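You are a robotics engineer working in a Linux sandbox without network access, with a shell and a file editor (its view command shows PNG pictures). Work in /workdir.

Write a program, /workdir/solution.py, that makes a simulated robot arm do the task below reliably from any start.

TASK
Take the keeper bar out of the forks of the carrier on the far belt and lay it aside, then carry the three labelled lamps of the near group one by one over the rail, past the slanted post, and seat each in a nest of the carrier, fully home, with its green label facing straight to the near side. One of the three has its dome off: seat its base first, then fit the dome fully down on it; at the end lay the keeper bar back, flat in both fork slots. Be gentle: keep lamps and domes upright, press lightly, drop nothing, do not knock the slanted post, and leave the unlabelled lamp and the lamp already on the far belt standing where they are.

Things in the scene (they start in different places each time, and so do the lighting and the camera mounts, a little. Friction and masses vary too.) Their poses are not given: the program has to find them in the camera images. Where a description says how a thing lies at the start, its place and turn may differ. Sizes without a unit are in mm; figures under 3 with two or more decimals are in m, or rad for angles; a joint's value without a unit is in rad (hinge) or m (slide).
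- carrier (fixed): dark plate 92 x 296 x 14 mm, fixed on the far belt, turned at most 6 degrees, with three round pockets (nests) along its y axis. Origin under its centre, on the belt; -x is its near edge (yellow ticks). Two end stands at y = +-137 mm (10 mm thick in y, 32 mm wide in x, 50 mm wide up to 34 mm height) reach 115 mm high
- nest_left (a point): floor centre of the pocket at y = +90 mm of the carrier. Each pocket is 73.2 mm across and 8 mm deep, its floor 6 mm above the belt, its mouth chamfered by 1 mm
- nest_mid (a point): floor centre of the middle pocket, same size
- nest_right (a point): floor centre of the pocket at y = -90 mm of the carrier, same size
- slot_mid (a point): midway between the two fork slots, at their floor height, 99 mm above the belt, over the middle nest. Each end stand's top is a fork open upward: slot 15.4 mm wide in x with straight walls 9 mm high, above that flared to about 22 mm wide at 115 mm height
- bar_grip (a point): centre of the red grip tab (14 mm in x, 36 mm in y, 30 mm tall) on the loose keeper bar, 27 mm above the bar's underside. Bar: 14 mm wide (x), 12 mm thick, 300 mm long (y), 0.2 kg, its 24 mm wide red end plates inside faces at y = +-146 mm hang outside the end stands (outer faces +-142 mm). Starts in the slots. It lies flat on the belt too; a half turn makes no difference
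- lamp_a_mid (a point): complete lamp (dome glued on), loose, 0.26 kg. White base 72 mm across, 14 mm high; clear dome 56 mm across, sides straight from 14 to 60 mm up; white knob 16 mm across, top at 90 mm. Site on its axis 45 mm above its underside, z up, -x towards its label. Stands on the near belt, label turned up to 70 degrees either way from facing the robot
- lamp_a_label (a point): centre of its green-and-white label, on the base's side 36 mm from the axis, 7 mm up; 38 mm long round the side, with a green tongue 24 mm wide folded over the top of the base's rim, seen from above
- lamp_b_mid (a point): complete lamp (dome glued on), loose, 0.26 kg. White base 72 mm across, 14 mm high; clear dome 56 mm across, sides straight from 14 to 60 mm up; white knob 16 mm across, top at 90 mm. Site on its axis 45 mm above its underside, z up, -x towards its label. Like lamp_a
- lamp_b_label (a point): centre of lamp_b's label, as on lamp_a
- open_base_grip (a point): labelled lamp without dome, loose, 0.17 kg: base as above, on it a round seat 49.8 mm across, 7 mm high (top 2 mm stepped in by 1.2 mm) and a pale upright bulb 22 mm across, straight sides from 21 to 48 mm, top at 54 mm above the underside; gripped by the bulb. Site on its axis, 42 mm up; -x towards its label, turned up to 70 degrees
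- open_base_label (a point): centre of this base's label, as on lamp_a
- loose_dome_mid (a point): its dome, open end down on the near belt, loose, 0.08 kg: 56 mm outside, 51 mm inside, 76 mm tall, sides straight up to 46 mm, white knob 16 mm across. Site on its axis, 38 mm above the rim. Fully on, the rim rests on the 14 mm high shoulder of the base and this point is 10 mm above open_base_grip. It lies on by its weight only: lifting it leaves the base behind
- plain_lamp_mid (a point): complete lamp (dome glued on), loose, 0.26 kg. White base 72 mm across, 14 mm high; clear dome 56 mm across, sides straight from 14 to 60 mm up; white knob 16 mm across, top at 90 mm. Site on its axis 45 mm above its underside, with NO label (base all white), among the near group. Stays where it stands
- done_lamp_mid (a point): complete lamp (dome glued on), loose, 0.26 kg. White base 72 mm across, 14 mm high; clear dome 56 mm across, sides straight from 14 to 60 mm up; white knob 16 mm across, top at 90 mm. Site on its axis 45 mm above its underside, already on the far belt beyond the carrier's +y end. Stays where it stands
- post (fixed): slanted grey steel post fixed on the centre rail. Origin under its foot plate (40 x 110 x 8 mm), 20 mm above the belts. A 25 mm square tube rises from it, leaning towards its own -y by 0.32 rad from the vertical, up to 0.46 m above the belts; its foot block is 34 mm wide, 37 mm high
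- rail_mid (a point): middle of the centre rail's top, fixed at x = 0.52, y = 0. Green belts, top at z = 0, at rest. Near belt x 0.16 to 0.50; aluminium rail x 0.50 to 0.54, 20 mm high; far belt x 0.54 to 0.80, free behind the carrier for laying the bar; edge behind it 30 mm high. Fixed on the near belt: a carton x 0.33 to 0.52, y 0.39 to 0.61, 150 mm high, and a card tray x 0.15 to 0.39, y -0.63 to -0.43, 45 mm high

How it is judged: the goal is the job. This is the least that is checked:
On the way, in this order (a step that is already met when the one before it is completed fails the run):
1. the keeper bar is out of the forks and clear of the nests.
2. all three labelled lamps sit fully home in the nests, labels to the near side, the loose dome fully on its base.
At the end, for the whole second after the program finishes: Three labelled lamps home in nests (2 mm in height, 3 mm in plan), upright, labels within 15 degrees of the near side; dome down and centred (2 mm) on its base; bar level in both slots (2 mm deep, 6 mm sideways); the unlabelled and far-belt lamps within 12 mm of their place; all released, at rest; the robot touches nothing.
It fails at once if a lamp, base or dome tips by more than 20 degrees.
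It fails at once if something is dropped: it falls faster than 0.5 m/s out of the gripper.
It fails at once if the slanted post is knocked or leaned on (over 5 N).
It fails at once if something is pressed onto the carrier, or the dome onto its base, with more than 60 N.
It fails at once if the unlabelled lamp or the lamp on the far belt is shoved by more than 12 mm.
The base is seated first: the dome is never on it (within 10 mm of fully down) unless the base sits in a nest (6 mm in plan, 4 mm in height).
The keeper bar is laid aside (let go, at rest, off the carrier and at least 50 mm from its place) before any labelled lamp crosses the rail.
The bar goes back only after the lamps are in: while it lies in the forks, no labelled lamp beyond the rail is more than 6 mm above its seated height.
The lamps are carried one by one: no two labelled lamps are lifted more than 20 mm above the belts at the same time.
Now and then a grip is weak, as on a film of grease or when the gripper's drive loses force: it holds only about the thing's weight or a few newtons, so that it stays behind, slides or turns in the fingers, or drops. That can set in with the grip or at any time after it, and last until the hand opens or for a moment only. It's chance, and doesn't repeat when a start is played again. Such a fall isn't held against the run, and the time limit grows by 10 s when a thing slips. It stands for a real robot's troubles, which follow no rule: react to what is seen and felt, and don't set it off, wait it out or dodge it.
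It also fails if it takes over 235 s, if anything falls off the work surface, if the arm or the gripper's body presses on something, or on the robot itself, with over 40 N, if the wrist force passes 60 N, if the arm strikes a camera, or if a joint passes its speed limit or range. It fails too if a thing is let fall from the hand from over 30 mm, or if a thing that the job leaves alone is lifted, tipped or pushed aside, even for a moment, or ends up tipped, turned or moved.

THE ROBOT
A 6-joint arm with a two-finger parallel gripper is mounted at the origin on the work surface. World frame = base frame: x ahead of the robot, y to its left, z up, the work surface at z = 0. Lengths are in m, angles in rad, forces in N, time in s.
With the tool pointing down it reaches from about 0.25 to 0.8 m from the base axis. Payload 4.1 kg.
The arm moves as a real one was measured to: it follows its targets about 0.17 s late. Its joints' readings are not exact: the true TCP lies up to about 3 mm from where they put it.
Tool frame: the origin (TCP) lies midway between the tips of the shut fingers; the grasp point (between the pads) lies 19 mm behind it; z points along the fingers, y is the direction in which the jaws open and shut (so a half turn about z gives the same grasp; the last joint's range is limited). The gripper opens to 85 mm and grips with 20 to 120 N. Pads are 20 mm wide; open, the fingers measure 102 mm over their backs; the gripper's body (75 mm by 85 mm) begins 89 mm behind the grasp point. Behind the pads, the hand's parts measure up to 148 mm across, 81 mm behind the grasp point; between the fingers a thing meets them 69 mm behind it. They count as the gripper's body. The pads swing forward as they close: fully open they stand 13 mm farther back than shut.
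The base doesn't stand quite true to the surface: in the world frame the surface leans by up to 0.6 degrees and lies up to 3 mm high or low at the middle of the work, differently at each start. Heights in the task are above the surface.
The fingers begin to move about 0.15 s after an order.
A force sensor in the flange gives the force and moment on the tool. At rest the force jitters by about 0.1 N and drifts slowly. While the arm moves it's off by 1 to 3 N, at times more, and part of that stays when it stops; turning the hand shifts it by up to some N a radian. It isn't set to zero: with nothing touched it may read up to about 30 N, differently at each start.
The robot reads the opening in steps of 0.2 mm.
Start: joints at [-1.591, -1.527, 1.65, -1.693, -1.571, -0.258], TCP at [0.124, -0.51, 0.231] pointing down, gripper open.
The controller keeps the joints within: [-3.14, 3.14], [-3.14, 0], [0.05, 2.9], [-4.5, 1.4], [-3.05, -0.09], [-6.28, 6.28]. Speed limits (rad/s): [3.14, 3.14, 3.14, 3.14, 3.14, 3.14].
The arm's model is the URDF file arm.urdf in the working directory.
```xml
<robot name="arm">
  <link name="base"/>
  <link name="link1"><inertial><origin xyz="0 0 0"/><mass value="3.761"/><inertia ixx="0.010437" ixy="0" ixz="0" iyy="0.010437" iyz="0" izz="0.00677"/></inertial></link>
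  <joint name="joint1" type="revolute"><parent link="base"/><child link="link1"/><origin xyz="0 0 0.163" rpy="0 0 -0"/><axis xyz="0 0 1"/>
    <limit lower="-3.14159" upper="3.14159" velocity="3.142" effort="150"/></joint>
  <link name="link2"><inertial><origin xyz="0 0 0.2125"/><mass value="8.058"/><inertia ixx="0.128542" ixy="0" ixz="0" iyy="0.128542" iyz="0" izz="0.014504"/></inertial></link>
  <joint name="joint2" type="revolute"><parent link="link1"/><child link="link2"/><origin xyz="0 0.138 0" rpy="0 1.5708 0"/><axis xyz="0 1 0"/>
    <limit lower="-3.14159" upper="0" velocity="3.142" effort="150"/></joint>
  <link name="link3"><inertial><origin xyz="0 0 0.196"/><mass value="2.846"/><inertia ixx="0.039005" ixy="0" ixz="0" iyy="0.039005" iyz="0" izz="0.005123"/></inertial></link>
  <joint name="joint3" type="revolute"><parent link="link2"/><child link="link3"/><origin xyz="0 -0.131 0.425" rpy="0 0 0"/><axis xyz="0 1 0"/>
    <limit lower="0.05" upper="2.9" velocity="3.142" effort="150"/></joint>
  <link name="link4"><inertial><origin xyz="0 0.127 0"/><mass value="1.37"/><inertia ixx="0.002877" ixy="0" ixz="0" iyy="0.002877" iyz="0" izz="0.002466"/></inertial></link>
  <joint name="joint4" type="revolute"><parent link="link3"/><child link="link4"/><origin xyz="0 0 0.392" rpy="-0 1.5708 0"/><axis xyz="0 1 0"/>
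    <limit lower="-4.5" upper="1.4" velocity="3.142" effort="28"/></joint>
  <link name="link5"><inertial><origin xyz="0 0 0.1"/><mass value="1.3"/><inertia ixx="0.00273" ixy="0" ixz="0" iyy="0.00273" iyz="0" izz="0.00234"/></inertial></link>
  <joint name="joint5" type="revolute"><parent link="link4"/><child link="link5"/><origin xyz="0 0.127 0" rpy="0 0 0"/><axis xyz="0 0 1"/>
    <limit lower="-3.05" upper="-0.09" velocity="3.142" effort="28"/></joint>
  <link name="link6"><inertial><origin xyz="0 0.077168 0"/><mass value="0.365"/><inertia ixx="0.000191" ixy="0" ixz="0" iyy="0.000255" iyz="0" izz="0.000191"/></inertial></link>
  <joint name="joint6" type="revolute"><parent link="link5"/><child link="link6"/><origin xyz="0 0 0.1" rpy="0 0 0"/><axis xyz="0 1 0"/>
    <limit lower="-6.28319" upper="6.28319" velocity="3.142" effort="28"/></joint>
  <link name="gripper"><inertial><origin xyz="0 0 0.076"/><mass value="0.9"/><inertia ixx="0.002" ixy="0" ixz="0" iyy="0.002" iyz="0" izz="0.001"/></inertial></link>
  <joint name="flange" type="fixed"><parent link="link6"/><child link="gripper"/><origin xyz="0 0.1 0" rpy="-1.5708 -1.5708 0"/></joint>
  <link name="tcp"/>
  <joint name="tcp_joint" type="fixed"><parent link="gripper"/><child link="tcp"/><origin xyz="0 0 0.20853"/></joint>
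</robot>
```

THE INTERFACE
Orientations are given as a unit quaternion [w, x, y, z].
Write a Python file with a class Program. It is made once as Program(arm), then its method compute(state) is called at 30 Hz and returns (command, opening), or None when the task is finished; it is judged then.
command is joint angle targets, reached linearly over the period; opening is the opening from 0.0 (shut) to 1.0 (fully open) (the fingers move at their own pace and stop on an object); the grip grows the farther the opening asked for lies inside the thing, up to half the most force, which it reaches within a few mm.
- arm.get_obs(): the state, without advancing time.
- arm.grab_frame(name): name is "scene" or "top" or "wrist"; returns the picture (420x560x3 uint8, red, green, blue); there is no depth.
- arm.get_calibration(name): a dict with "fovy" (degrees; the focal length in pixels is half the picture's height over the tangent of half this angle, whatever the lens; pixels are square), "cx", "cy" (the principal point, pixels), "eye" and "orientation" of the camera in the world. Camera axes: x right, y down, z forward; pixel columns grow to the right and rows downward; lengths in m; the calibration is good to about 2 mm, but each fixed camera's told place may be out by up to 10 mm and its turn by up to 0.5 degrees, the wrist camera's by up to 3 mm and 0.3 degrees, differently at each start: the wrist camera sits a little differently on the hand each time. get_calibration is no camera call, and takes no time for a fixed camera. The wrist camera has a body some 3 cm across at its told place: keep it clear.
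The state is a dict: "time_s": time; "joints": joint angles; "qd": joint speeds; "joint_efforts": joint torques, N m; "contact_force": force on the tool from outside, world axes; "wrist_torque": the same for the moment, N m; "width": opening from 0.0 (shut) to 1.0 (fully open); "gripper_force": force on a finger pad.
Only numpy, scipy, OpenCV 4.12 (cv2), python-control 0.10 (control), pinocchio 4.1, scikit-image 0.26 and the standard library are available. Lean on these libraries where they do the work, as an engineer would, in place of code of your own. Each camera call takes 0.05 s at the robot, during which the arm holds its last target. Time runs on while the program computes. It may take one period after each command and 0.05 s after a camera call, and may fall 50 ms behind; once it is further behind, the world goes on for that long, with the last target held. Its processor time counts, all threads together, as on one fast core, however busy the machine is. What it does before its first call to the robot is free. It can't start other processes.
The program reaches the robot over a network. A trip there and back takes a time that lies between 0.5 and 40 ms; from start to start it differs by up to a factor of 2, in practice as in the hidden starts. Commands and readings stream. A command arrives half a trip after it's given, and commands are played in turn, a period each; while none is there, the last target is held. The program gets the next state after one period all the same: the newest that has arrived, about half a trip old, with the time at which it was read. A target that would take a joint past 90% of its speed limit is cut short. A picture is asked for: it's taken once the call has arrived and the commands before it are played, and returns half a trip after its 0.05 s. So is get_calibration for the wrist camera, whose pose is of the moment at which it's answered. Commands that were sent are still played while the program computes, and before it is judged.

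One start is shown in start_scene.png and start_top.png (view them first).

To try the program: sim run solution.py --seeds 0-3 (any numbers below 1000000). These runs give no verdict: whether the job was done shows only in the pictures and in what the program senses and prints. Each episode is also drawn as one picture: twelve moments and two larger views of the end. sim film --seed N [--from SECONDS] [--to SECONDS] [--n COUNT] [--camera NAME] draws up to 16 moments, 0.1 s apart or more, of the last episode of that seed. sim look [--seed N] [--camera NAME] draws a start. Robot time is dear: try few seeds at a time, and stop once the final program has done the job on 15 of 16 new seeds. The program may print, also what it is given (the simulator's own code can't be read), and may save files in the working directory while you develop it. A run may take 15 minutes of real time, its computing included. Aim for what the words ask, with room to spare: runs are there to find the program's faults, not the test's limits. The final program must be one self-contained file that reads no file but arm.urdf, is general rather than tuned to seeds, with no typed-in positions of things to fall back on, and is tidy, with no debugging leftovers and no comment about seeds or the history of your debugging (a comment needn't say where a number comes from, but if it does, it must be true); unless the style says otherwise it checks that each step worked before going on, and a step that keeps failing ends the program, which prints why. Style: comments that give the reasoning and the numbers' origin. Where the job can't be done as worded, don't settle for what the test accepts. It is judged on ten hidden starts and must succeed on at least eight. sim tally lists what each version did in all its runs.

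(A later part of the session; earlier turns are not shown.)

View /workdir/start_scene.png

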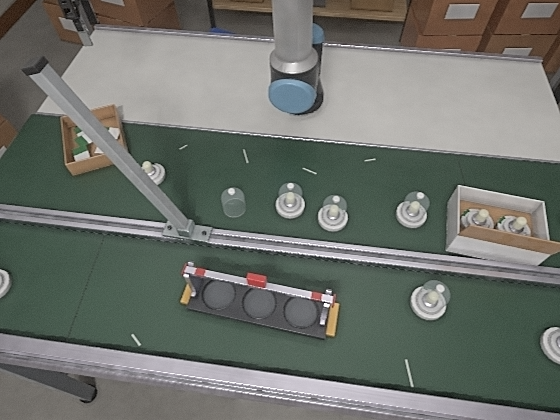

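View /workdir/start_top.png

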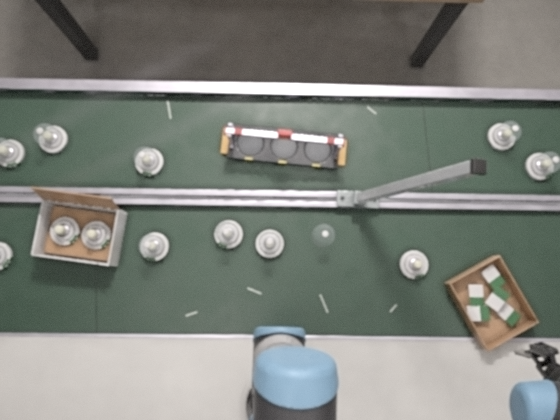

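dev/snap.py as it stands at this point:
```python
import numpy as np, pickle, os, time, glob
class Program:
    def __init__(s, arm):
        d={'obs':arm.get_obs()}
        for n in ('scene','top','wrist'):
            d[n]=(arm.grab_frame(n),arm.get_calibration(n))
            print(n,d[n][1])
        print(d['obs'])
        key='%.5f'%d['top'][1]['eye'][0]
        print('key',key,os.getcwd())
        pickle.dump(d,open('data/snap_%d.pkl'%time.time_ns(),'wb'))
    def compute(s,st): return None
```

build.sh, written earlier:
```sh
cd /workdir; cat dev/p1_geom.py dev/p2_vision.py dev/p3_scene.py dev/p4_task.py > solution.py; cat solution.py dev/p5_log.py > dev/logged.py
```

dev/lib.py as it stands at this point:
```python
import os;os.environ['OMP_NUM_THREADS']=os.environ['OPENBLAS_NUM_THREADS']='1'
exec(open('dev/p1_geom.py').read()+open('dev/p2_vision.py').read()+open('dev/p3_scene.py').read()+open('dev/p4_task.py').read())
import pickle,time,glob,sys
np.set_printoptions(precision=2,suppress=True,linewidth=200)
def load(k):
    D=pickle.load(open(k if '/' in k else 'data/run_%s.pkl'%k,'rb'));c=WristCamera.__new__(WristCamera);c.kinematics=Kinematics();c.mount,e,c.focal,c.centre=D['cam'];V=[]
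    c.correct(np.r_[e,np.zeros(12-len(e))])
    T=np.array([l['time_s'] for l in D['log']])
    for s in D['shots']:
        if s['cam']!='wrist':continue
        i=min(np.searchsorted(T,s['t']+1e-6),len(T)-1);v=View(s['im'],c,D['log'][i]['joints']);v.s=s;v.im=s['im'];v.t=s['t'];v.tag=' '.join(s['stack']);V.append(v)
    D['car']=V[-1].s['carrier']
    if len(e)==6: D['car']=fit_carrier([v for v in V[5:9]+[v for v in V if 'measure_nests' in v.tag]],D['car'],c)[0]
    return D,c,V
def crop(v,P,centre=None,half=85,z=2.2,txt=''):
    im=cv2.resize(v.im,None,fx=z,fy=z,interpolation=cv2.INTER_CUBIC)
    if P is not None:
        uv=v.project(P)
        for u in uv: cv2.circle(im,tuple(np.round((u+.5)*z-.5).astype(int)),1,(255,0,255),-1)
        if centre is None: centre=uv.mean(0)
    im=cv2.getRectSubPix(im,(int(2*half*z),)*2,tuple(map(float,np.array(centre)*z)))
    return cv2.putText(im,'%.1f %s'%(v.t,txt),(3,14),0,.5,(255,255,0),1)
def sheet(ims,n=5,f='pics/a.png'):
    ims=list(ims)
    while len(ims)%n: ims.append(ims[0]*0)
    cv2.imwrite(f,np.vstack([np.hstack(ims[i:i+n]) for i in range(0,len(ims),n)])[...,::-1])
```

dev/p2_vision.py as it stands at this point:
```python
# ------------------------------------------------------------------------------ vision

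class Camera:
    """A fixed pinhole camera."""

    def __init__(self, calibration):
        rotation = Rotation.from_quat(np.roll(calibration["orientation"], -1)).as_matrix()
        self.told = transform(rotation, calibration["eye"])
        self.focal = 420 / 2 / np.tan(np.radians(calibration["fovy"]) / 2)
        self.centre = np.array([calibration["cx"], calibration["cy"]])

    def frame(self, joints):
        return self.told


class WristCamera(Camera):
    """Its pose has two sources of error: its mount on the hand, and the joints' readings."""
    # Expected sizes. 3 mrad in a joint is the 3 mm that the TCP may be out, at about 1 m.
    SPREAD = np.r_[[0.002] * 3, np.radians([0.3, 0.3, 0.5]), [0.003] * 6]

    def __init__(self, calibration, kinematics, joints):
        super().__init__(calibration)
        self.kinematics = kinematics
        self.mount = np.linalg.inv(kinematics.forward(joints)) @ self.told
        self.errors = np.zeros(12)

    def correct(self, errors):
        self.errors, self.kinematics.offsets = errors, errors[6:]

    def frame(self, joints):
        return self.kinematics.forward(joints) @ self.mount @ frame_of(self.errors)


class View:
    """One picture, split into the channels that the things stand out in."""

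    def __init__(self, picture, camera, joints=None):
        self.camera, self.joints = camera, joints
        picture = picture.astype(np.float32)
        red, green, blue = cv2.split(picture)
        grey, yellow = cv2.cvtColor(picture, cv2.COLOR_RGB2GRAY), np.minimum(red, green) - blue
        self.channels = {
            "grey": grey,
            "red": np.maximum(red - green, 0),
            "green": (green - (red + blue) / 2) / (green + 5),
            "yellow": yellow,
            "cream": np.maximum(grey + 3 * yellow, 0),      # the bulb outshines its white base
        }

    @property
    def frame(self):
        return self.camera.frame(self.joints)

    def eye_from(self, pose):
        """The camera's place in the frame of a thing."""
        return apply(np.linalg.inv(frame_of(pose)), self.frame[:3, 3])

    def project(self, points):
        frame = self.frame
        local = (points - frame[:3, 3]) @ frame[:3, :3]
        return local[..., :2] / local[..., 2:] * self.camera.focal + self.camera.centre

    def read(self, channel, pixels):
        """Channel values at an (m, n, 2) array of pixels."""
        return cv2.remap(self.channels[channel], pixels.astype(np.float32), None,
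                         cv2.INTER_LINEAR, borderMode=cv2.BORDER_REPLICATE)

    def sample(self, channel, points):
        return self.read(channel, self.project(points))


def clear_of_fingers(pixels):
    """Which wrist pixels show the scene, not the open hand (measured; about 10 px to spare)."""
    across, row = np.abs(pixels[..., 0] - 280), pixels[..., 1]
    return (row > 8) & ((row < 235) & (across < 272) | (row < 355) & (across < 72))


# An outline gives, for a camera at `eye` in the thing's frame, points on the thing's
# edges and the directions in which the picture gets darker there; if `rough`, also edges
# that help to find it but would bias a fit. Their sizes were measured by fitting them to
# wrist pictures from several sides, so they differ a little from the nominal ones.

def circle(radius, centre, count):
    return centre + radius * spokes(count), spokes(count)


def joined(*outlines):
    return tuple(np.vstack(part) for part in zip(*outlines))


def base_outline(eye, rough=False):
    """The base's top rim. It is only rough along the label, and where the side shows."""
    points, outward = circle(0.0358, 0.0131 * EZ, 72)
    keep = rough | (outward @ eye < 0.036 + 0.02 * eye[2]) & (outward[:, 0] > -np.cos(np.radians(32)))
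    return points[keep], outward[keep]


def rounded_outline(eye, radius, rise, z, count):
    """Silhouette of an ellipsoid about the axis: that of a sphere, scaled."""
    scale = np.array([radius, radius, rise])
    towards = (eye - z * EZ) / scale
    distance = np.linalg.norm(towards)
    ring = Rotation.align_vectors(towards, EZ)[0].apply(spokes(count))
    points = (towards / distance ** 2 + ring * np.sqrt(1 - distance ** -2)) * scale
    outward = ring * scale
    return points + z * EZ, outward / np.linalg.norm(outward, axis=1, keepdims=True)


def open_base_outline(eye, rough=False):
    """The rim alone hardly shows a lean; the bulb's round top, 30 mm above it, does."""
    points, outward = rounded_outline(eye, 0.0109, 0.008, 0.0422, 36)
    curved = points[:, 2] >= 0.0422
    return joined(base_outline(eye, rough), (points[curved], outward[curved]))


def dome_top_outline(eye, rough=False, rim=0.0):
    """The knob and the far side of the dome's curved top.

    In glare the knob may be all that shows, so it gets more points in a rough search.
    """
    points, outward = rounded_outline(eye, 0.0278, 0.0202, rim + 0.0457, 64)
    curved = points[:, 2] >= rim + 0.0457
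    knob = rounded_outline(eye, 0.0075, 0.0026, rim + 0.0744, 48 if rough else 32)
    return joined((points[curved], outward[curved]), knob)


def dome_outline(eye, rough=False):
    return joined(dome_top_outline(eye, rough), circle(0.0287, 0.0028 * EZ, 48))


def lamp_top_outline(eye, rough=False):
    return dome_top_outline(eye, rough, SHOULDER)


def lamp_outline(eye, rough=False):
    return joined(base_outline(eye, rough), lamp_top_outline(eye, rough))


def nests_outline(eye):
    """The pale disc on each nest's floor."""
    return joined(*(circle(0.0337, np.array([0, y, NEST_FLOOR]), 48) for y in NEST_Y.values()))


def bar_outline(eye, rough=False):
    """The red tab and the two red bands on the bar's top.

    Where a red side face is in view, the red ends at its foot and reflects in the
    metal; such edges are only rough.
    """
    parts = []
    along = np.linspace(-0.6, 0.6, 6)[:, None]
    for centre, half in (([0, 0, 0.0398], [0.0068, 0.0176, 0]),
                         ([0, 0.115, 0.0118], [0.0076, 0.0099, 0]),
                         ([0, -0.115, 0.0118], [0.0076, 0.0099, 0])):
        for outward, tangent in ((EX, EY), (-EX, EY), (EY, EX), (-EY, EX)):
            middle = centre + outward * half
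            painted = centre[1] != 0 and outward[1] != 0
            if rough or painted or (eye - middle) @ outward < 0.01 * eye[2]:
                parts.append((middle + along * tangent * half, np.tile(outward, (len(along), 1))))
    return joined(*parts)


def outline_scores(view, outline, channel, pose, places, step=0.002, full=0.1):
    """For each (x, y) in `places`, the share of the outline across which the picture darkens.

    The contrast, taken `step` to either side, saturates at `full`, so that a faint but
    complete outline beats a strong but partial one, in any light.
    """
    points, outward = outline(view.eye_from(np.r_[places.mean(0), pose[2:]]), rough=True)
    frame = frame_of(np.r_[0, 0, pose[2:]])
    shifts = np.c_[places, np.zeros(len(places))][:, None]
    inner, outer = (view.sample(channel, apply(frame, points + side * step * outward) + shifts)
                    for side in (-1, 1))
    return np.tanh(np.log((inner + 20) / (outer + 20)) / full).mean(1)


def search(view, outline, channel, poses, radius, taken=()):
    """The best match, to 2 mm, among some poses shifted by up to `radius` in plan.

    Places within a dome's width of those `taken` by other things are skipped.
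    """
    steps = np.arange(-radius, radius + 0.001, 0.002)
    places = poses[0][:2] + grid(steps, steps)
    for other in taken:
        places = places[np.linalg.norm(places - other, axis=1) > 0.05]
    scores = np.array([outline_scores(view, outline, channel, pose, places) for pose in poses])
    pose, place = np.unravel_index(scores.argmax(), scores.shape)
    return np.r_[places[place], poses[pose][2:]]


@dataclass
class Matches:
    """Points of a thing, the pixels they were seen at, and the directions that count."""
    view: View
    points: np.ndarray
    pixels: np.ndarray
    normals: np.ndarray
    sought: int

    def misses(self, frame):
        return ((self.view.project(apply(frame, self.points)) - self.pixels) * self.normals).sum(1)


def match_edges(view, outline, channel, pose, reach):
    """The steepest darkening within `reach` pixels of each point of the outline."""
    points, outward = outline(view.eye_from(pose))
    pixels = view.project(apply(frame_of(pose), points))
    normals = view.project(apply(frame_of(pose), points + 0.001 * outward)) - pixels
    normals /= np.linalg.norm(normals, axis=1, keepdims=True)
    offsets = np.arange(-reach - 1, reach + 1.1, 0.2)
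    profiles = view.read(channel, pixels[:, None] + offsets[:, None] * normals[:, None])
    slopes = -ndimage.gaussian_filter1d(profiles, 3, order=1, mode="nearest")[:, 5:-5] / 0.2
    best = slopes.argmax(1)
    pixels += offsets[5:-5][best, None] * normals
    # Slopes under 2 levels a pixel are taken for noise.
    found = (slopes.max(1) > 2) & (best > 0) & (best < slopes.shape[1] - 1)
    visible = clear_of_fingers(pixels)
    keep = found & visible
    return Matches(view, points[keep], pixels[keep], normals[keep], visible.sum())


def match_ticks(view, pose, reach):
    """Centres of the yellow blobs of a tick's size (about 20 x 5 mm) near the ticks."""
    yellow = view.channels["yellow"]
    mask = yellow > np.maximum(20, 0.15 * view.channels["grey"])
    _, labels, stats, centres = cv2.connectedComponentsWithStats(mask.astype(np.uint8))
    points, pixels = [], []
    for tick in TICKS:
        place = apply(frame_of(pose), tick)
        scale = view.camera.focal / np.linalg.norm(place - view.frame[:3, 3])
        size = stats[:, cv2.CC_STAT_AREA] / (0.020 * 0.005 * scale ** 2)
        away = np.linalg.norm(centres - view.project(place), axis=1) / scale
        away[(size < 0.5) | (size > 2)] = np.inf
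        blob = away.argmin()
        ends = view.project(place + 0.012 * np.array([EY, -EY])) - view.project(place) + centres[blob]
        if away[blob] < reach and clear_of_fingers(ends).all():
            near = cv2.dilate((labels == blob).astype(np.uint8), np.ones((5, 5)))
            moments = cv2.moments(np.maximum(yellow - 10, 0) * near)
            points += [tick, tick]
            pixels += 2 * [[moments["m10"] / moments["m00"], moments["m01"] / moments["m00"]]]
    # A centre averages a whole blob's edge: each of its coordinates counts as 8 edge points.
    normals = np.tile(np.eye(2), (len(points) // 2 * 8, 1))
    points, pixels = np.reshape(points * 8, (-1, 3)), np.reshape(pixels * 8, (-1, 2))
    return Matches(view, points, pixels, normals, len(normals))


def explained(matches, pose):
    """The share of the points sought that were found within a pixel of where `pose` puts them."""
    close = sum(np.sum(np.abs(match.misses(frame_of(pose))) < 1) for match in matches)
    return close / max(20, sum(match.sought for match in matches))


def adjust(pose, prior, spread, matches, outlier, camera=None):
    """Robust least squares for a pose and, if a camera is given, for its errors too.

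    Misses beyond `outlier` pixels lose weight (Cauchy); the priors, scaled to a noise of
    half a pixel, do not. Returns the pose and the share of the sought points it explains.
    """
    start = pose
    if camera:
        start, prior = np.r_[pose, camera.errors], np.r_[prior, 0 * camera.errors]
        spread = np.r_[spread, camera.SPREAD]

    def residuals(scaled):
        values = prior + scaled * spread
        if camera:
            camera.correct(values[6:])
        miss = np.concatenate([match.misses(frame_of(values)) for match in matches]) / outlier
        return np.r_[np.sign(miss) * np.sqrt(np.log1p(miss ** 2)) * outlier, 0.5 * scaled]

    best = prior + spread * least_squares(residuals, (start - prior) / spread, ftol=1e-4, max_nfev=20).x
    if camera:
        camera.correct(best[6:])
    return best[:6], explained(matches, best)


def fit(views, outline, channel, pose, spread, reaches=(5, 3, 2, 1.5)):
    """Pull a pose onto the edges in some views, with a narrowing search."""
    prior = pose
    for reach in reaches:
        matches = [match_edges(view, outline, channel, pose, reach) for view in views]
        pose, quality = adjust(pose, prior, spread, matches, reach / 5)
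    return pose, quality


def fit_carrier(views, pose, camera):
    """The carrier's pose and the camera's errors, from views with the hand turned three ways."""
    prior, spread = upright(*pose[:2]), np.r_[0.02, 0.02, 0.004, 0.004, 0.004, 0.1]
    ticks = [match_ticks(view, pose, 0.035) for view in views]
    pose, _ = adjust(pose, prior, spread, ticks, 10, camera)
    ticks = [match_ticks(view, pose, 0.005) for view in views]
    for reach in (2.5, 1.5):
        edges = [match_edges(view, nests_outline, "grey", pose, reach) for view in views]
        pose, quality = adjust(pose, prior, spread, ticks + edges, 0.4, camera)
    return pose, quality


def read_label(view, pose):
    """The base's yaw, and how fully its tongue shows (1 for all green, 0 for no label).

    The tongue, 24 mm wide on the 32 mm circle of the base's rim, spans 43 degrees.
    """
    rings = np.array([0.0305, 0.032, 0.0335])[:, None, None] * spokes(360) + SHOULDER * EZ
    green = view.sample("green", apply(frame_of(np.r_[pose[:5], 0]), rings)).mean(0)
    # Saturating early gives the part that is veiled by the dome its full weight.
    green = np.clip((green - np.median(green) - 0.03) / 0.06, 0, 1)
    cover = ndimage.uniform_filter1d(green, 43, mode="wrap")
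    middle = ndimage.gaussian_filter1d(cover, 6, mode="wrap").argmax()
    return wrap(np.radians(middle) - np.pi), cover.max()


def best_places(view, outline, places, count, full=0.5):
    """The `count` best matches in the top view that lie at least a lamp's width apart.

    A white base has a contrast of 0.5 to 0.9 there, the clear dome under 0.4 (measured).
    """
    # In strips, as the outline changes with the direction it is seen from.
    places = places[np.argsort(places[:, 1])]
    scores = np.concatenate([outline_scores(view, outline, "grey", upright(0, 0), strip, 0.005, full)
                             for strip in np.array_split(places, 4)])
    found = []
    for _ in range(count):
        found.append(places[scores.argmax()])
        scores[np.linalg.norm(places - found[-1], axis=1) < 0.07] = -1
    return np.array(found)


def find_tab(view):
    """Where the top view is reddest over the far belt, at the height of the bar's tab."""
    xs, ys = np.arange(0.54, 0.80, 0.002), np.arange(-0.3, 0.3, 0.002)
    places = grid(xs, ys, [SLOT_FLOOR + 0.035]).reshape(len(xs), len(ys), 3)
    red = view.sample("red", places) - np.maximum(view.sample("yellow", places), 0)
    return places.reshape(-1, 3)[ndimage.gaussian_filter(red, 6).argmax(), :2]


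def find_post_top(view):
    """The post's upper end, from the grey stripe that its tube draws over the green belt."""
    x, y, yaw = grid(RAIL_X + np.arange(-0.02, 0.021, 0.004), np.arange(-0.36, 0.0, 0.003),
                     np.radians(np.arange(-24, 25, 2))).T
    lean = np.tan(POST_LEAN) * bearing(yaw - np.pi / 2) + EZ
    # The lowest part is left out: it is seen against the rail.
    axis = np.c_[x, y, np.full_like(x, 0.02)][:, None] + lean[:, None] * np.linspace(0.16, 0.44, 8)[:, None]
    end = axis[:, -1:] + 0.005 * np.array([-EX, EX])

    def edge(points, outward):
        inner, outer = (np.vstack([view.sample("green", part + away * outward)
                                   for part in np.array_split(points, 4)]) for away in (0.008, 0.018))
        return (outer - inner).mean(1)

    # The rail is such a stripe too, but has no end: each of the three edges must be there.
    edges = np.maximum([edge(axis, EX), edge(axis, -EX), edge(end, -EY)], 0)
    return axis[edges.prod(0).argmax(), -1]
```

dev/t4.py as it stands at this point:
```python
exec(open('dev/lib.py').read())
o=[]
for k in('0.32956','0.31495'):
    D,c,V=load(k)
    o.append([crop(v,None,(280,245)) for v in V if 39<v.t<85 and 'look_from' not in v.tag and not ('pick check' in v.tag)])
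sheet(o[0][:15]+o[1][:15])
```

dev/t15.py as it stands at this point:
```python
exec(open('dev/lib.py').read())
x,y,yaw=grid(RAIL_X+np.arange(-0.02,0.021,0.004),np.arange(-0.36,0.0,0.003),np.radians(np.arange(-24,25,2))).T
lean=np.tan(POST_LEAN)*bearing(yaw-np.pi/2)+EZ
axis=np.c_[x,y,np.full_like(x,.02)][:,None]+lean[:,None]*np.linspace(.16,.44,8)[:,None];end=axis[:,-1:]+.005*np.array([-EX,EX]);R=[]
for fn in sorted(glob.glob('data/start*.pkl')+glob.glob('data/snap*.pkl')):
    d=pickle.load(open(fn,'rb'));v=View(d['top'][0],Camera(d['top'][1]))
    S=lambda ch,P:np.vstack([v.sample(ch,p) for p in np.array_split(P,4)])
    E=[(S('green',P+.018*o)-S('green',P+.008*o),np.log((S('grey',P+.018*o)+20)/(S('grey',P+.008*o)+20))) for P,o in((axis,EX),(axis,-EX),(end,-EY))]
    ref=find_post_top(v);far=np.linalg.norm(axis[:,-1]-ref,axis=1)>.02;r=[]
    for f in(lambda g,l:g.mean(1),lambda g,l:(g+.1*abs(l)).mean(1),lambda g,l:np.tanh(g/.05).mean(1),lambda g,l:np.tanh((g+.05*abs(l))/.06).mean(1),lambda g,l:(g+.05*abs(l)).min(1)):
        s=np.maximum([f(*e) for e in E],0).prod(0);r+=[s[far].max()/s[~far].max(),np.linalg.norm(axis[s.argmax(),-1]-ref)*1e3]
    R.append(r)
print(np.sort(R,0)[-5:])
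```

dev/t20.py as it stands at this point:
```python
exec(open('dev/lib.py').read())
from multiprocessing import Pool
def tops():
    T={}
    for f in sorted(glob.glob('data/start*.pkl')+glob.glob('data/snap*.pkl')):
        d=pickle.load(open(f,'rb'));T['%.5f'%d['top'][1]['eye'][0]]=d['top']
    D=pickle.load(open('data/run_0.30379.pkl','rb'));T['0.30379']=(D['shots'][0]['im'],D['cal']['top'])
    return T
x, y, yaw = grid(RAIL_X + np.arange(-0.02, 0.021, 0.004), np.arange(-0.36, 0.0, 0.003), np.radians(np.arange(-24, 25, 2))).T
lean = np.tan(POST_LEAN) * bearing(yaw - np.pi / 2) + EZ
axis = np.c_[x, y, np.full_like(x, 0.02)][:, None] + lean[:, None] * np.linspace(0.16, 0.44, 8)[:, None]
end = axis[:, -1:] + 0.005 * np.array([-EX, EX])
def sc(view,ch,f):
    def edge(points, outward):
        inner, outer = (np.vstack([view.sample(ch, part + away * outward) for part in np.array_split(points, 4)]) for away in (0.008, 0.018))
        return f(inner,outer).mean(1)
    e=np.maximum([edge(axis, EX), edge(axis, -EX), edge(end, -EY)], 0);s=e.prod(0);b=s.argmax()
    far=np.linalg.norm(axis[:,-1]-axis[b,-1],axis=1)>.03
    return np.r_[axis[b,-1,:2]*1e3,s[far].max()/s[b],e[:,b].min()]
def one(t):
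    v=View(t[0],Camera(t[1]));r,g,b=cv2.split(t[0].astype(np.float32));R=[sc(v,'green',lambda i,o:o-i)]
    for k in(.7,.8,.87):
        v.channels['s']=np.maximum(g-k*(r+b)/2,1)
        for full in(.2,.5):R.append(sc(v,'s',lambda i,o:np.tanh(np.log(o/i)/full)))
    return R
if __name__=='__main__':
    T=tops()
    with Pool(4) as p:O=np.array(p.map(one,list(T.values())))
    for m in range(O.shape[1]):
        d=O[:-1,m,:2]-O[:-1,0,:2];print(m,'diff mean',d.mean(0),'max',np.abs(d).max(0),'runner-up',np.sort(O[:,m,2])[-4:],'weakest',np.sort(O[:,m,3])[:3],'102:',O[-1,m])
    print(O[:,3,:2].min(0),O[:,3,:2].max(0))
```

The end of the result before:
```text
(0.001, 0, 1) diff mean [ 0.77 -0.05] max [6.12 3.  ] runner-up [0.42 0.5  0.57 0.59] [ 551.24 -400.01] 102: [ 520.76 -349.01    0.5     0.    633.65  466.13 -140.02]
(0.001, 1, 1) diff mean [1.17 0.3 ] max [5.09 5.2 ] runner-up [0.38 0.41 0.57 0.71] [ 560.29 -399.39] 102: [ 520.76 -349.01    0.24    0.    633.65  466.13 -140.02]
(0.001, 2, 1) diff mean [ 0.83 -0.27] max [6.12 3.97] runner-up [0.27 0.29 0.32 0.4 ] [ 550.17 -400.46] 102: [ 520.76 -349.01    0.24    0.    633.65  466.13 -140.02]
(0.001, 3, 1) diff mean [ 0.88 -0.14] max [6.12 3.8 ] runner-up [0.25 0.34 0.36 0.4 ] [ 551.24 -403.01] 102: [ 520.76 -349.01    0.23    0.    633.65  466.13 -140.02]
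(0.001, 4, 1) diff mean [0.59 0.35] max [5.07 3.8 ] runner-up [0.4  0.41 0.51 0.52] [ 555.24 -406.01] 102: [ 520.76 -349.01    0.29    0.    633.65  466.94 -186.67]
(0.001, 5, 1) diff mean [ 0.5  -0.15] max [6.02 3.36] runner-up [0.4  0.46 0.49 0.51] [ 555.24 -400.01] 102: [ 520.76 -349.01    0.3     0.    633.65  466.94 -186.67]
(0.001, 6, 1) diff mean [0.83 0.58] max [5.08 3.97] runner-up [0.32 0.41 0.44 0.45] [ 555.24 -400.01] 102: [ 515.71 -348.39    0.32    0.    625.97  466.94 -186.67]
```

```bash
cd /workdir && cat dev/ed.py && python3 - <<'E'
s=open('dev/p2_vision.py').read()
i=s.index('def find_post_top');j=s.index('    return axis[edges.prod(0).argmax(), -1]\n')+len('    return axis[edges.prod(0).argmax(), -1]\n')
new='''def find_post_top(view):
    """The post's upper end, from the grey stripe that its tube draws over the green belt."""
    x, y, yaw = grid(RAIL_X + np.arange(-0.02, 0.021, 0.004), np.arange(-0.36, 0.0, 0.003),
                     np.radians(np.arange(-24, 25, 2))).T
    lean = np.tan(POST_LEAN) * bearing(yaw - np.pi / 2) + EZ
    # The lowest part is left out: it is seen against the rail.
    axis = np.c_[x, y, np.full_like(x, 0.02)][:, None] + lean[:, None] * np.linspace(0.16, 0.44, 12)[:, None]
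    # The rail is such a stripe too. But the camera hangs on the near side, so it sees the
    # post's top against the far belt.
    axis = axis[view.project(axis[:, -1])[:, 1] < view.project(axis[:, -1] * EY + 0.56 * EX)[:, 1]]
    end = axis[:, -1:] + 0.005 * np.array([-EX, EX])

    def edge(points, outward):
        """The step in greenness; its logarithm is averaged, so that a gap in the edge costs much."""
        inner, outer = ({channel: np.vstack([view.sample(channel, part + away * outward)
                                             for part in np.array_split(points, 4)])
                         for channel in ("green", "grey")} for away in (0.008, 0.018))
        glare = (outer["grey"] + 1) / (inner["grey"] + 1)       # it bleaches the belt
        return np.log(np.maximum(outer["green"] - inner["green"], 0) * glare + 0.001).mean(1)

    return axis[(edge(axis, EX) + edge(axis, -EX) + edge(end, -EY)).argmax(), -1]
'''
new=new.replace('''    axis = axis[view.project(axis[:, -1])[:, 1] < view.project(axis[:, -1] * EY + 0.56 * EX)[:, 1]]
''','''    eye = view.frame[:3, 3]
    sight = axis[:, -1] - eye
    axis = axis[eye[0] - eye[2] * sight[:, 0] / sight[:, 2] > 0.555]
''')
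open('dev/p2_vision.py','w').write(s[:i]+new+s[j:])
E
sh dev/build.sh; mkdir -p data/old && mv data/snap_* data/old/ && sim run dev/snap.py --seeds 200-239 >/dev/null 2>&1; ls data/snap* | wc -l
cat > dev/t23.py <<'E'
exec(open('dev/lib.py').read())
from multiprocessing import Pool
class A:
    def __init__(s,d):s.d=d
    def get_obs(s):return s.d['obs']
    def get_calibration(s,n):return s.d[n][1]
    def grab_frame(s,n):return s.d[n][0]
def one(d):
    t=time.process_time();p=Program(A(d));p.compute(d['obs']);t=time.process_time()-t
    im=d['top'][0].copy();v=View(im,Camera(d['top'][1]))
    for q,col in[(t.pose[:3],(255,0,0) if t.kind is DOME else(255,0,255)) for t in p.things]+[(p.post_top,(0,255,255))]:cv2.circle(im,tuple(v.project(q).round().astype(int)),3,col,-1)
    return np.r_[p.post_top[:2]*1e3,t],im[110:310,110:520]
S=[pickle.load(open(f,'rb')) for f in sorted(glob.glob('data/snap*.pkl'))]
D=pickle.load(open('data/run_0.30379.pkl','rb'));S.append(dict(S[0],top=(D['shots'][0]['im'],D['cal']['top'])))
n=len(S);S+=[pickle.load(open(f,'rb')) for f in sorted(glob.glob('data/old/snap*.pkl')+glob.glob('data/start*'))]
with Pool(4) as p:O=p.map(one,S)
R=np.array([o[0] for o in O]);print(len(R),R.min(0),R.max(0));sheet([o[1] for o in O[:n]],5)
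E
python3 dev/t23.py
```

View /workdir/pics/a.png

```text
def sub(s,a,b,new):
    i=s.index(a);j=s.index(b,i);return s[:i]+new+s[j:]
def rep(s,a,b):
    assert a in s,a
    return s.replace(a,b)
40
89 [ 489.68 -365.6     0.32] [ 534.91 -315.39    0.39]
```

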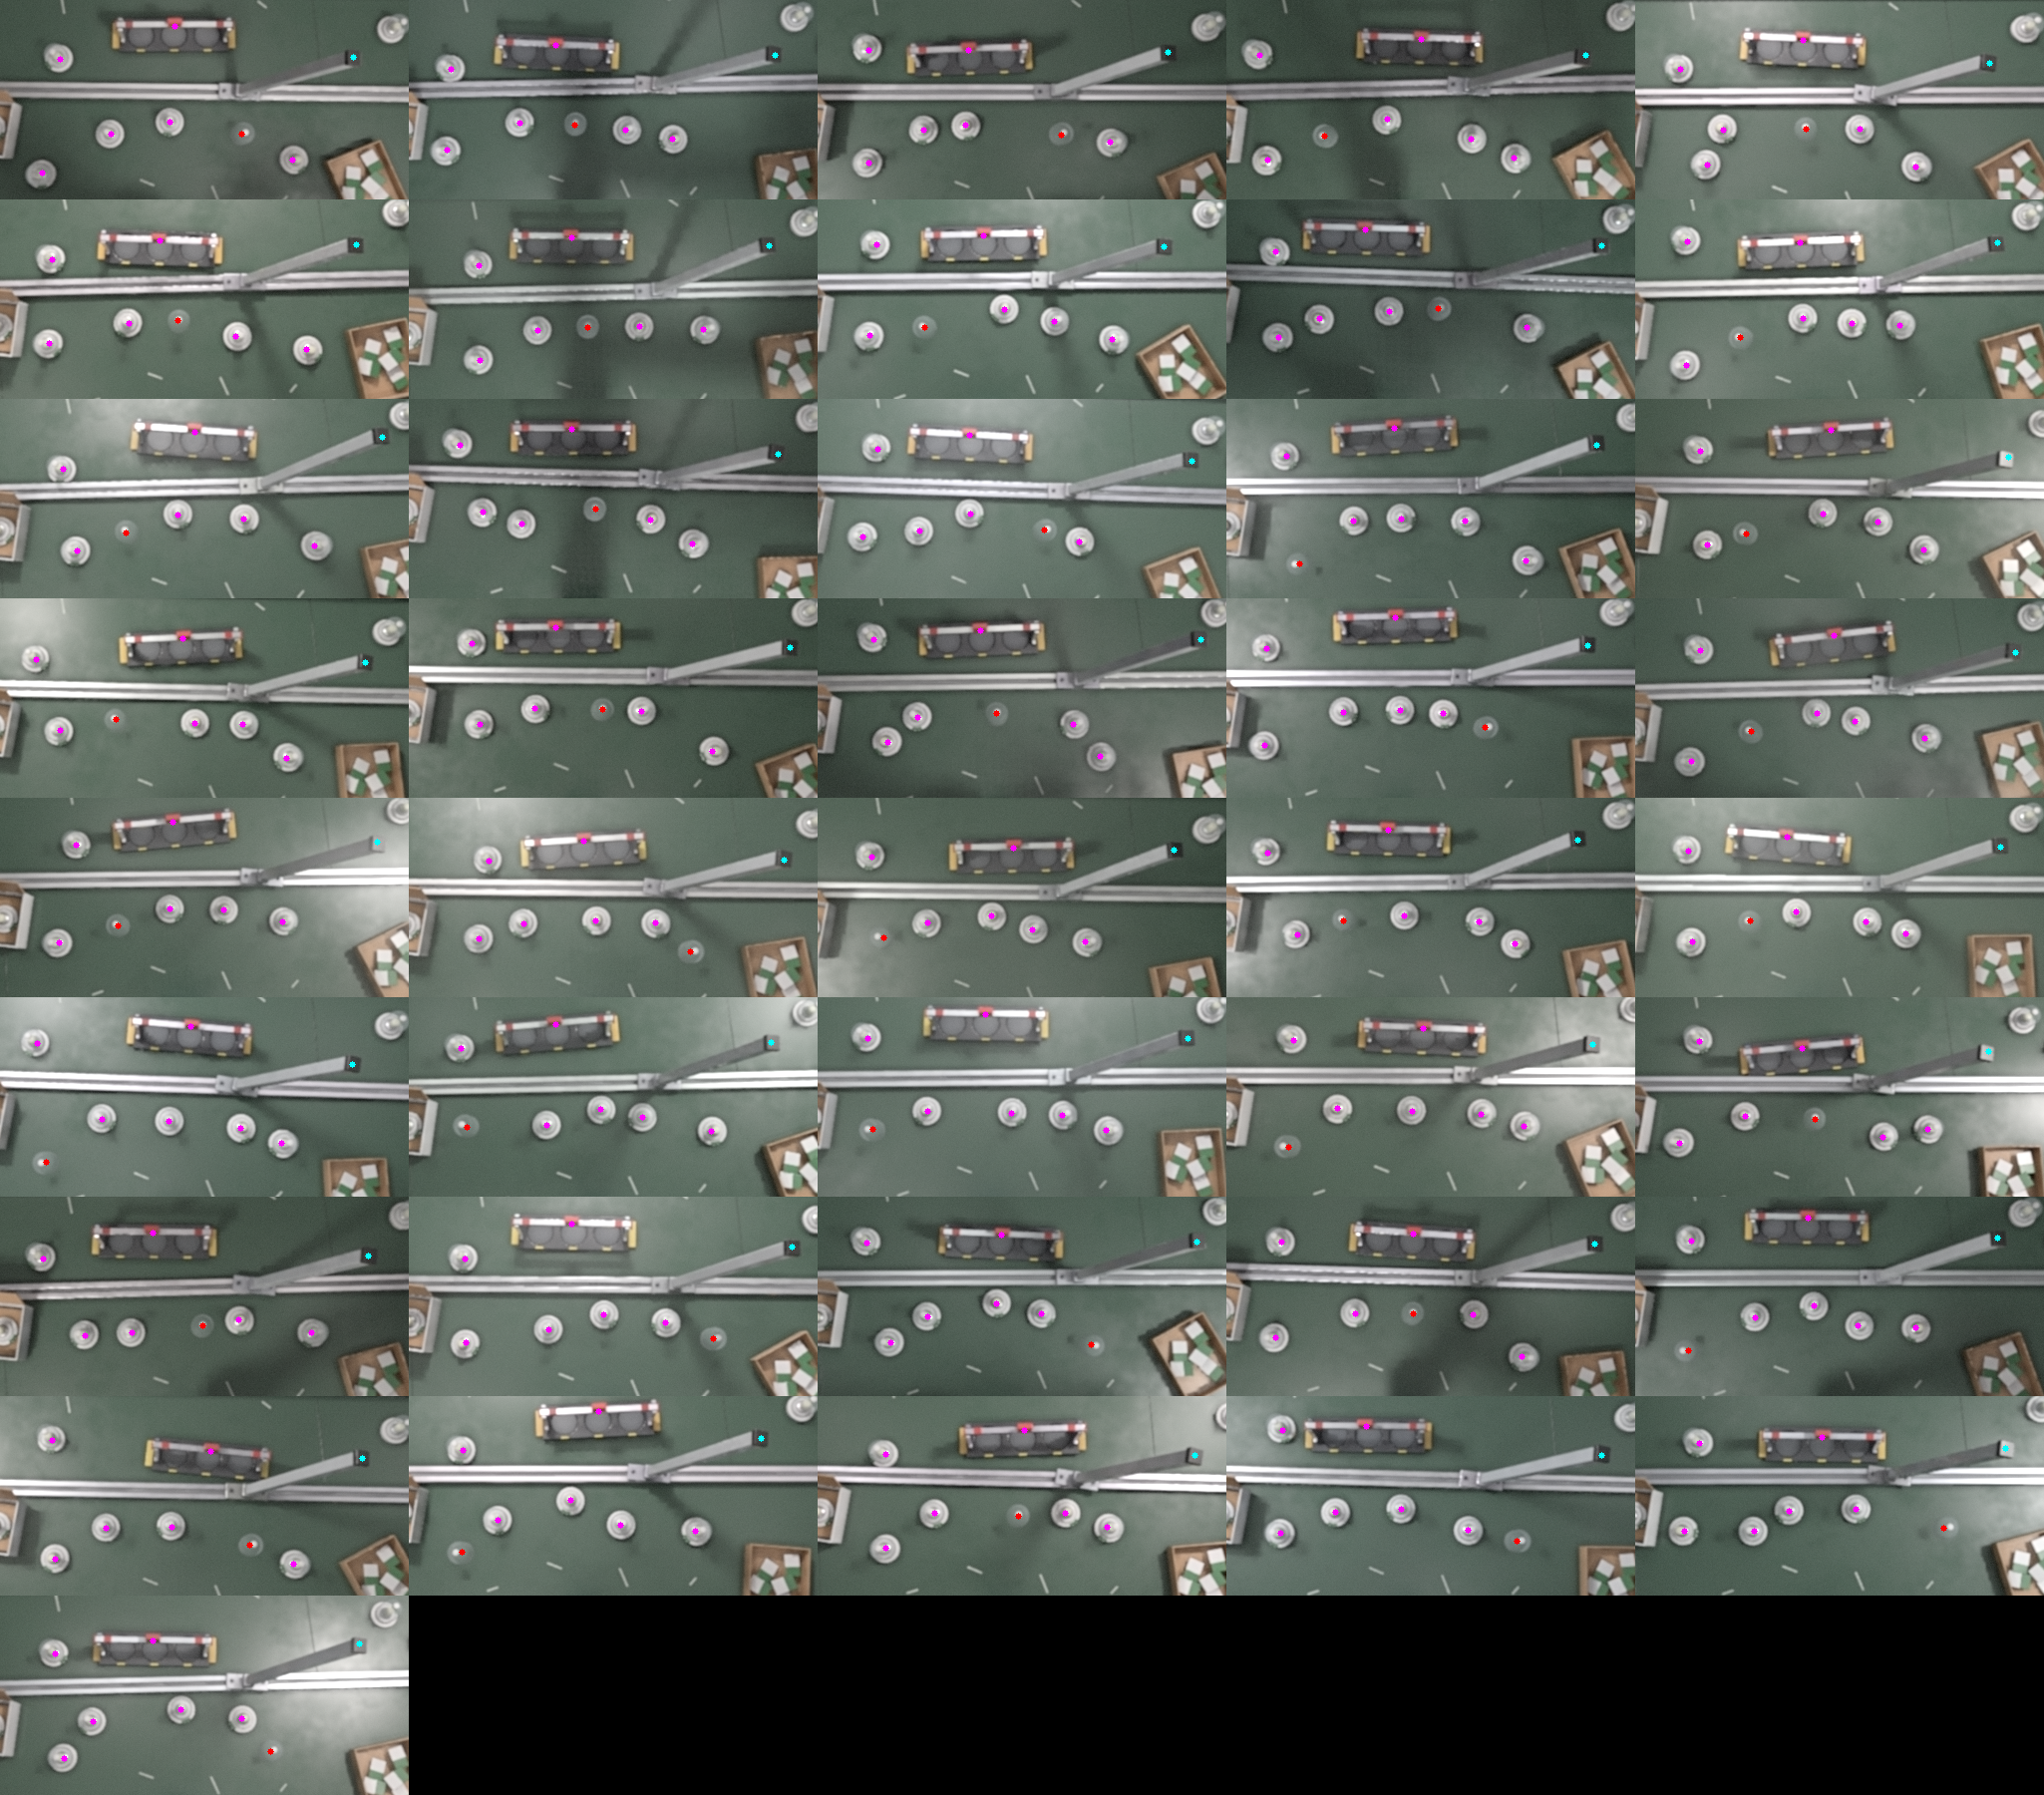

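```bash
cd /workdir && python3 dev/t14.py 0 | cut -c1-150
cat > dev/ends.py <<'E'
import cv2,sys,numpy as np
ims=[cv2.putText(cv2.imread(f)[675:],f[-7:-4],(250,30),0,1,(0,255,255),2) for f in sys.argv[1:]]
while len(ims)%2:ims.append(ims[0]*0)
cv2.imwrite('pics/e.png',np.vstack([np.hstack(ims[i:i+2]) for i in range(0,len(ims),2)]))
E
python3 dev/ends.py pics/film_91_10[013].png
```

View /workdir/pics/e.png

```text
765170 the job is done post [ 511.71 -315.39] car [672.  -2.] postclear 30 high 0 q6 -0.26 4.61
451718 the job is done post [ 495.81 -356.16] car [608.  46.] postclear 40 high 0 q6 -0.30 4.64
181588 the job is done post [ 525.83 -325.46] car [618.  40.] postclear 26 high 0 q6 -0.61 4.68
464582 the job is done post [ 504.73 -315.48] car [628. -46.] postclear 25 high 0 q6 -0.26 4.58
160907 the job is done post [ 504.73 -336.48] car [654. -10.] postclear 12 high 0 q6 -0.26 4.53
340807 the job is done post [ 514.68 -317.6 ] car [620.  42.] postclear 33 high 0 q6 -0.26 4.60
722975 the job is done post [ 520.   -319.81] car [644.  34.] postclear 33 high 0 q6 -0.26 4.62
189885 the job is done post [ 512.76 -319.01] car [616.   0.] postclear 20 high 0 q6 -0.26 4.61
636012 the job is done post [ 522.91 -358.72] car [624.  70.] postclear 34 high 0 q6 -0.26 4.72
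988241 the job is done post [ 526.91 -349.72] car [618.  -8.] postclear 40 high 0 q6 -0.28 4.52
412066 the job is done post [ 526.91 -358.72] car [648. -50.] postclear 27 high 0 q6 -0.26 4.46
365494 the job is done post [ 492.73 -339.48] car [618.  30.] postclear 26 high 0 q6 -0.26 4.69
726082 the job is done post [ 511.71 -357.39] car [634.  52.] postclear 24 high 0 q6 -0.26 4.71
095437 the job is done post [ 519.71 -333.39] car [656.  26.] postclear 32 high 0 q6 -0.26 4.58
137703 the job is done post [ 501.68 -343.63] car [646. -40.] postclear 24 high 0 q6 -0.26 4.47
111795 the job is done post [ 507.71 -342.39] car [642. -28.] postclear 25 high 0 q6 -0.26 4.49
563206 the job is done post [ 511.71 -354.39] car [628.  80.] postclear 40 high 0 q6 -0.75 4.68
030778 the job is done post [ 520.76 -349.01] car [636.  40.] postclear 39 high 0 q6 -0.26 4.60
546495 the job is done post [ 514.68 -350.6 ] car [664.  -8.] postclear 24 high 0 q6 -0.26 4.59
672909 the job is done post [ 495.81 -344.16] car [630. -52.] postclear 30 high 0 q6 -0.26 4.50
333881 the job is done post [ 510.68 -350.6 ] car [654.  20.] postclear 31 high 0 q6 -0.26 4.81
616098 the job is done post [ 500.73 -339.48] car [622.   8.] postclear 25 high 0 q6 -0.26 4.59
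991658 the job is done post [ 517.09 -328.72] car [612. -64.] postclear 12 high 0 q6 -0.55 4.49
245607 the job is done post [ 520.76 -319.01] car [648.  36.] postclear 28 high 0 q6 -0.26 4.60
160917 the job is done post [ 522.91 -346.72] car [622.  42.] postclear 29 high 0 q6 -0.26 4.67
142766 the job is done post [ 504.73 -315.48] car [660. -52.] postclear 8 high 0 q6 -0.26 4.57
870545 the job is done post [ 529.83 -334.46] car [670.  68.] postclear 24 high 0 q6 -0.26 5.09
957800 the job is done post [ 513.83 -361.46] car [658.  -2.] postclear 15 high 0 q6 -0.26 4.54
399506 the job is done post [ 506.68 -326.6 ] car [624. -48.] postclear 27 high 0 q6 -0.26 5.15
479861 the job is done post [ 504.73 -324.48] car [604.  12.] postclear 32 high 0 q6 -0.26 4.68
398780 the job is done post [ 500.73 -318.48] car [646.  78.] postclear 26 high 0 q6 -0.26 4.75
617548 the job is done post [ 534.91 -358.72] car [674.  42.] postclear 18 high 0 q6 -0.26 4.61
151208 the job is done post [ 508.76 -349.01] car [608. -14.] postclear 40 high 0 q6 -0.26 4.61
024986 the job is done post [ 522.91 -340.72] car [616. -32.] postclear 28 high 0 q6 -0.26 4.53
056014 the job is done post [ 517.83 -334.46] car [654.   0.] postclear 35 high 0 q6 -0.26 4.68
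463065 the job is done post [ 524.76 -334.01] car [622. -84.] postclear 16 high 0 q6 -0.77 4.47
790046 the job is done post [ 509.68 -331.63] car [670. -60.] postclear 16 high 0 q6 -0.32 4.56
472102 the job is done post [ 497.68 -328.63] car [624. -50.] postclear 19 high 0 q6 -0.26 4.45
294839 the job is done post [ 489.68 -346.63] car [620.  90.] postclear 20 high 0 q6 -0.26 4.72
691918 the job is done post [ 504.73 -342.48] car [612. -34.] postclear 24 high 0 q6 -0.26 4.51
start0 the job is done post [ 504.73 -321.48] car [654. -44.] postclear 18 high 0 q6 -0.26 4.47
start1 the job is done post [ 507.71 -348.39] car [636.  18.] postclear 27 high 0 q6 -0.26 4.57
tart10 the job is done post [ 510.68 -323.6 ] car [654. -34.] postclear 28 high 0 q6 -0.26 4.49
tart11 the job is done post [ 503.71 -333.39] car [590.   8.] postclear 33 high 0 q6 -0.26 5.40
start2 the job is done post [ 514.68 -335.6 ] car [664.  30.] postclear 35 high 0 q6 -0.26 4.70
start3 the job is done post [ 510.68 -365.6 ] car [626. -48.] postclear 21 high 0 q6 -0.26 4.48
start4 the job is done post [ 506.68 -335.6 ] car [660.  10.] postclear 28 high 0 q6 -0.26 4.56
start5 the job is done post [ 501.68 -319.63] car [654.  12.] postclear 33 high 0 q6 -0.26 4.56
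start6 the job is done post [ 525.83 -364.46] car [642. -16.] postclear 34 high 0 q6 -0.33 4.57
start7 the job is done post [ 500.73 -345.48] car [656.  20.] postclear 30 high 0 q6 -0.26 4.64
start8 the job is done post [ 505.68 -346.63] car [632.   6.] postclear 36 high 0 q6 -0.26 4.55
start9 the job is done post [ 514.68 -335.6 ] car [638. -34.] postclear 31 high 0 q6 -0.26 4.49
```

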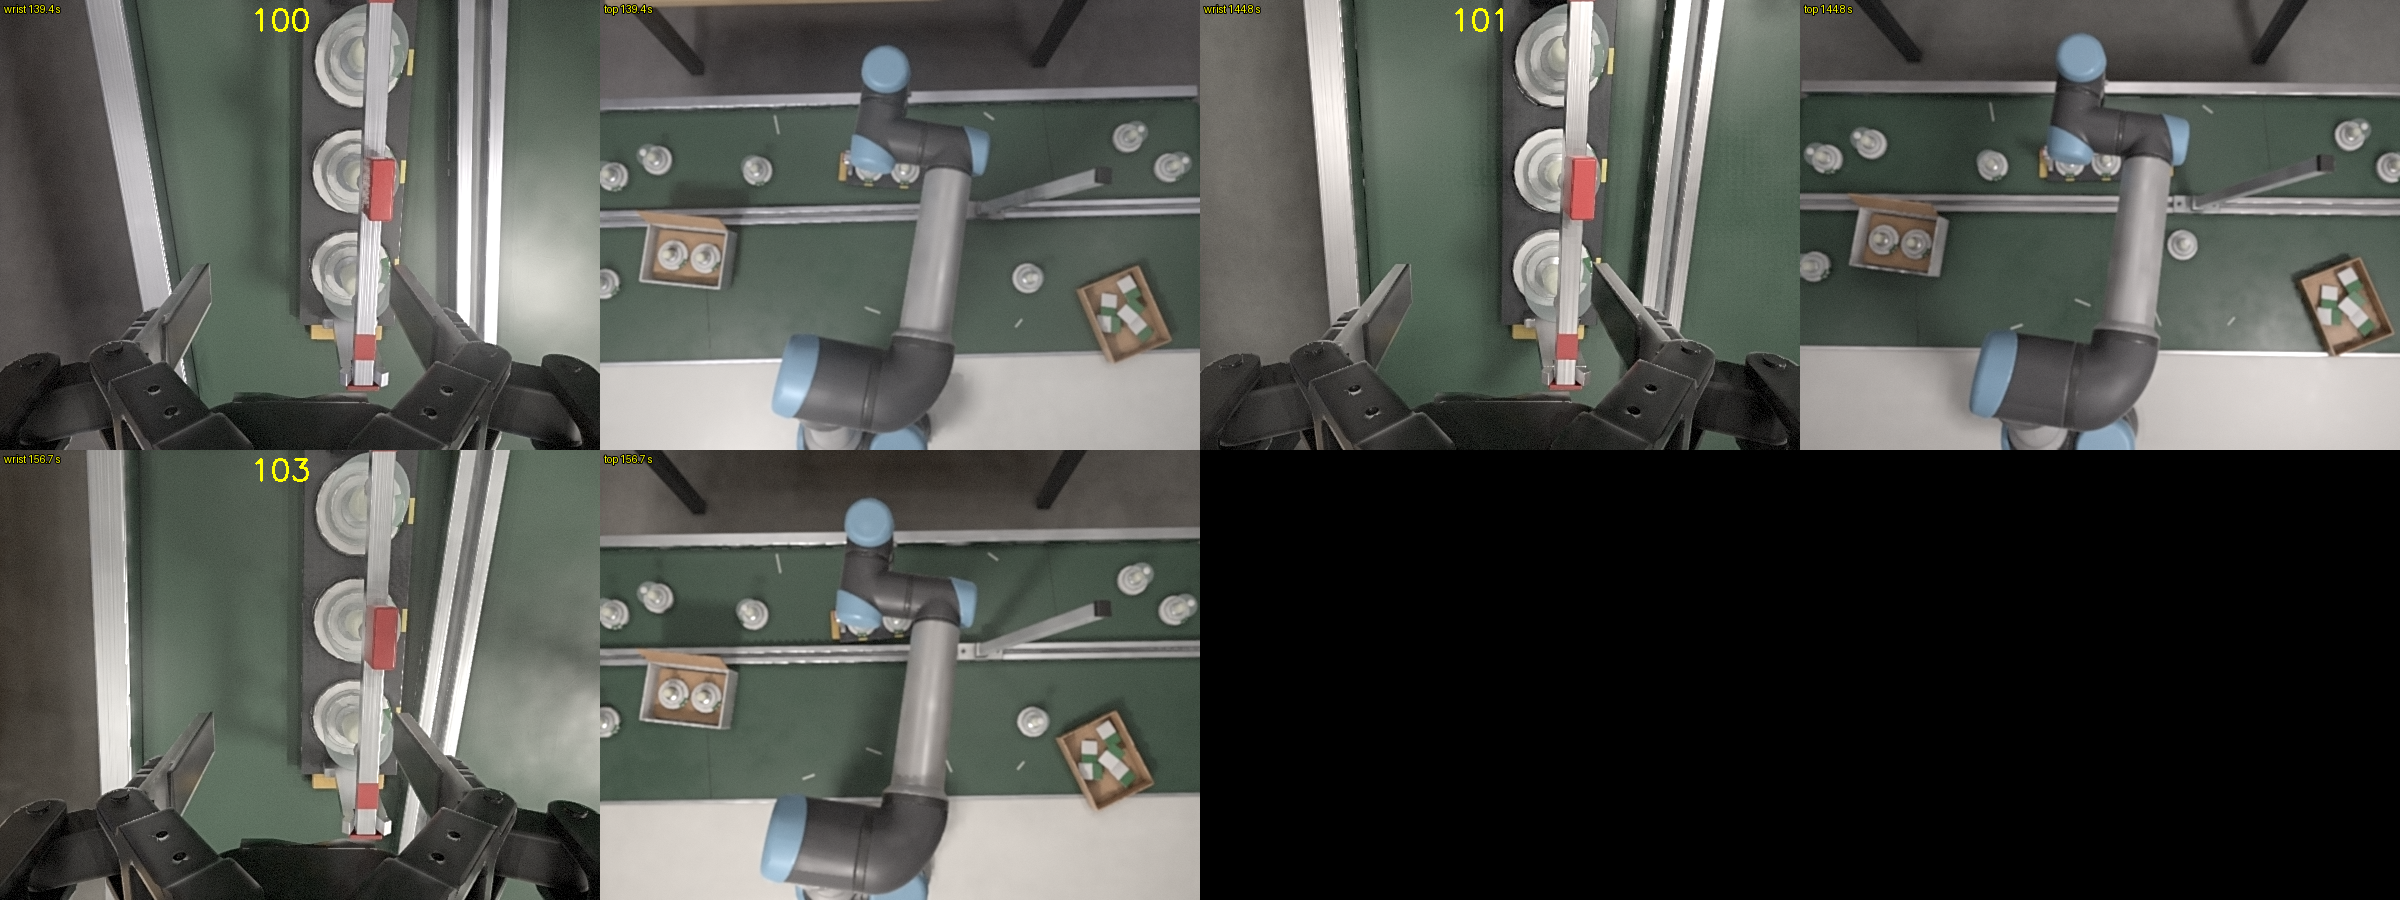

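```bash
cd /workdir && awk 'length>110' solution.py; md5sum solution.py && sim run solution.py --seeds 104-107 2>&1 | tee out_final_b.txt
```

```text
11a38d3fc3c3be4fac6988b00478d229  solution.py
seed 104: ran (128.47 s, 1.64 s of it while the program computed)
  peaks (forces smoothed over 0.04 s; joint_speed as a share of its limit): {'wrist_N': 5.83, 'joint_speed': 0.57}
  printed:
      30.7 s  bar: in place
      54.5 s  lamp: in place
      72.5 s  open base: in place
      90.8 s  dome: in place
     109.9 s  lamp: in place
     127.2 s  bar: in place
     127.2 s  the job is done
seed 105: ran (130.57 s, 1.9 s of it while the program computed)
  peaks (forces smoothed over 0.04 s; joint_speed as a share of its limit): {'wrist_N': 5.62, 'joint_speed': 0.57}
  printed:
      31.0 s  bar: in place
      54.3 s  open base: in place
      73.5 s  dome: in place
      92.8 s  lamp: in place
     112.0 s  lamp: in place
     129.3 s  bar: in place
     129.3 s  the job is done
seed 106: ran (140.67 s, 2.99 s of it while the program computed)
  peaks (forces smoothed over 0.04 s; joint_speed as a share of its limit): {'wrist_N': 6.24, 'joint_speed': 0.57}
  printed:
      20.1 s  bar: the grip is down to 9.4 N
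      23.5 s  bar: not in place
      39.0 s  bar: in place
      62.4 s  open base: in place
      82.0 s  dome: in place
     101.5 s  lamp: in place
     122.1 s  lamp: in place
     139.4 s  bar: in place
     139.4 s  the job is done
seed 107: ran (192.06 s, 8.82 s of it while the program computed)
  peaks (forces smoothed over 0.04 s; joint_speed as a share of its limit): {'wrist_N': 6.23, 'joint_speed': 0.57}
  printed:
      20.0 s  bar: the grip is down to 8.1 N
      23.3 s  bar: not in place
      30.3 s  bar: it slides in the fingers
      37.6 s  bar: not in place
      44.6 s  bar: it slides in the fingers
      51.9 s  bar: not in place
      58.9 s  bar: it slides in the fingers
      66.0 s  bar: not in place
      81.7 s  bar: in place
     105.0 s  open base: in place
     110.6 s  dome: the grip is down to 5.7 N
     114.2 s  dome: not in place
     134.4 s  dome: in place
     153.7 s  lamp: in place
     173.7 s  lamp: in place
     190.7 s  bar: in place
     190.7 s  the job is done
seed 104 drawn, picture: /workdir/pics/film_136_104.png
seed 105 drawn, picture: /workdir/pics/film_136_105.png
seed 106 drawn, picture: /workdir/pics/film_136_106.png
seed 107 drawn, picture: /workdir/pics/film_136_107.png
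4 run
```

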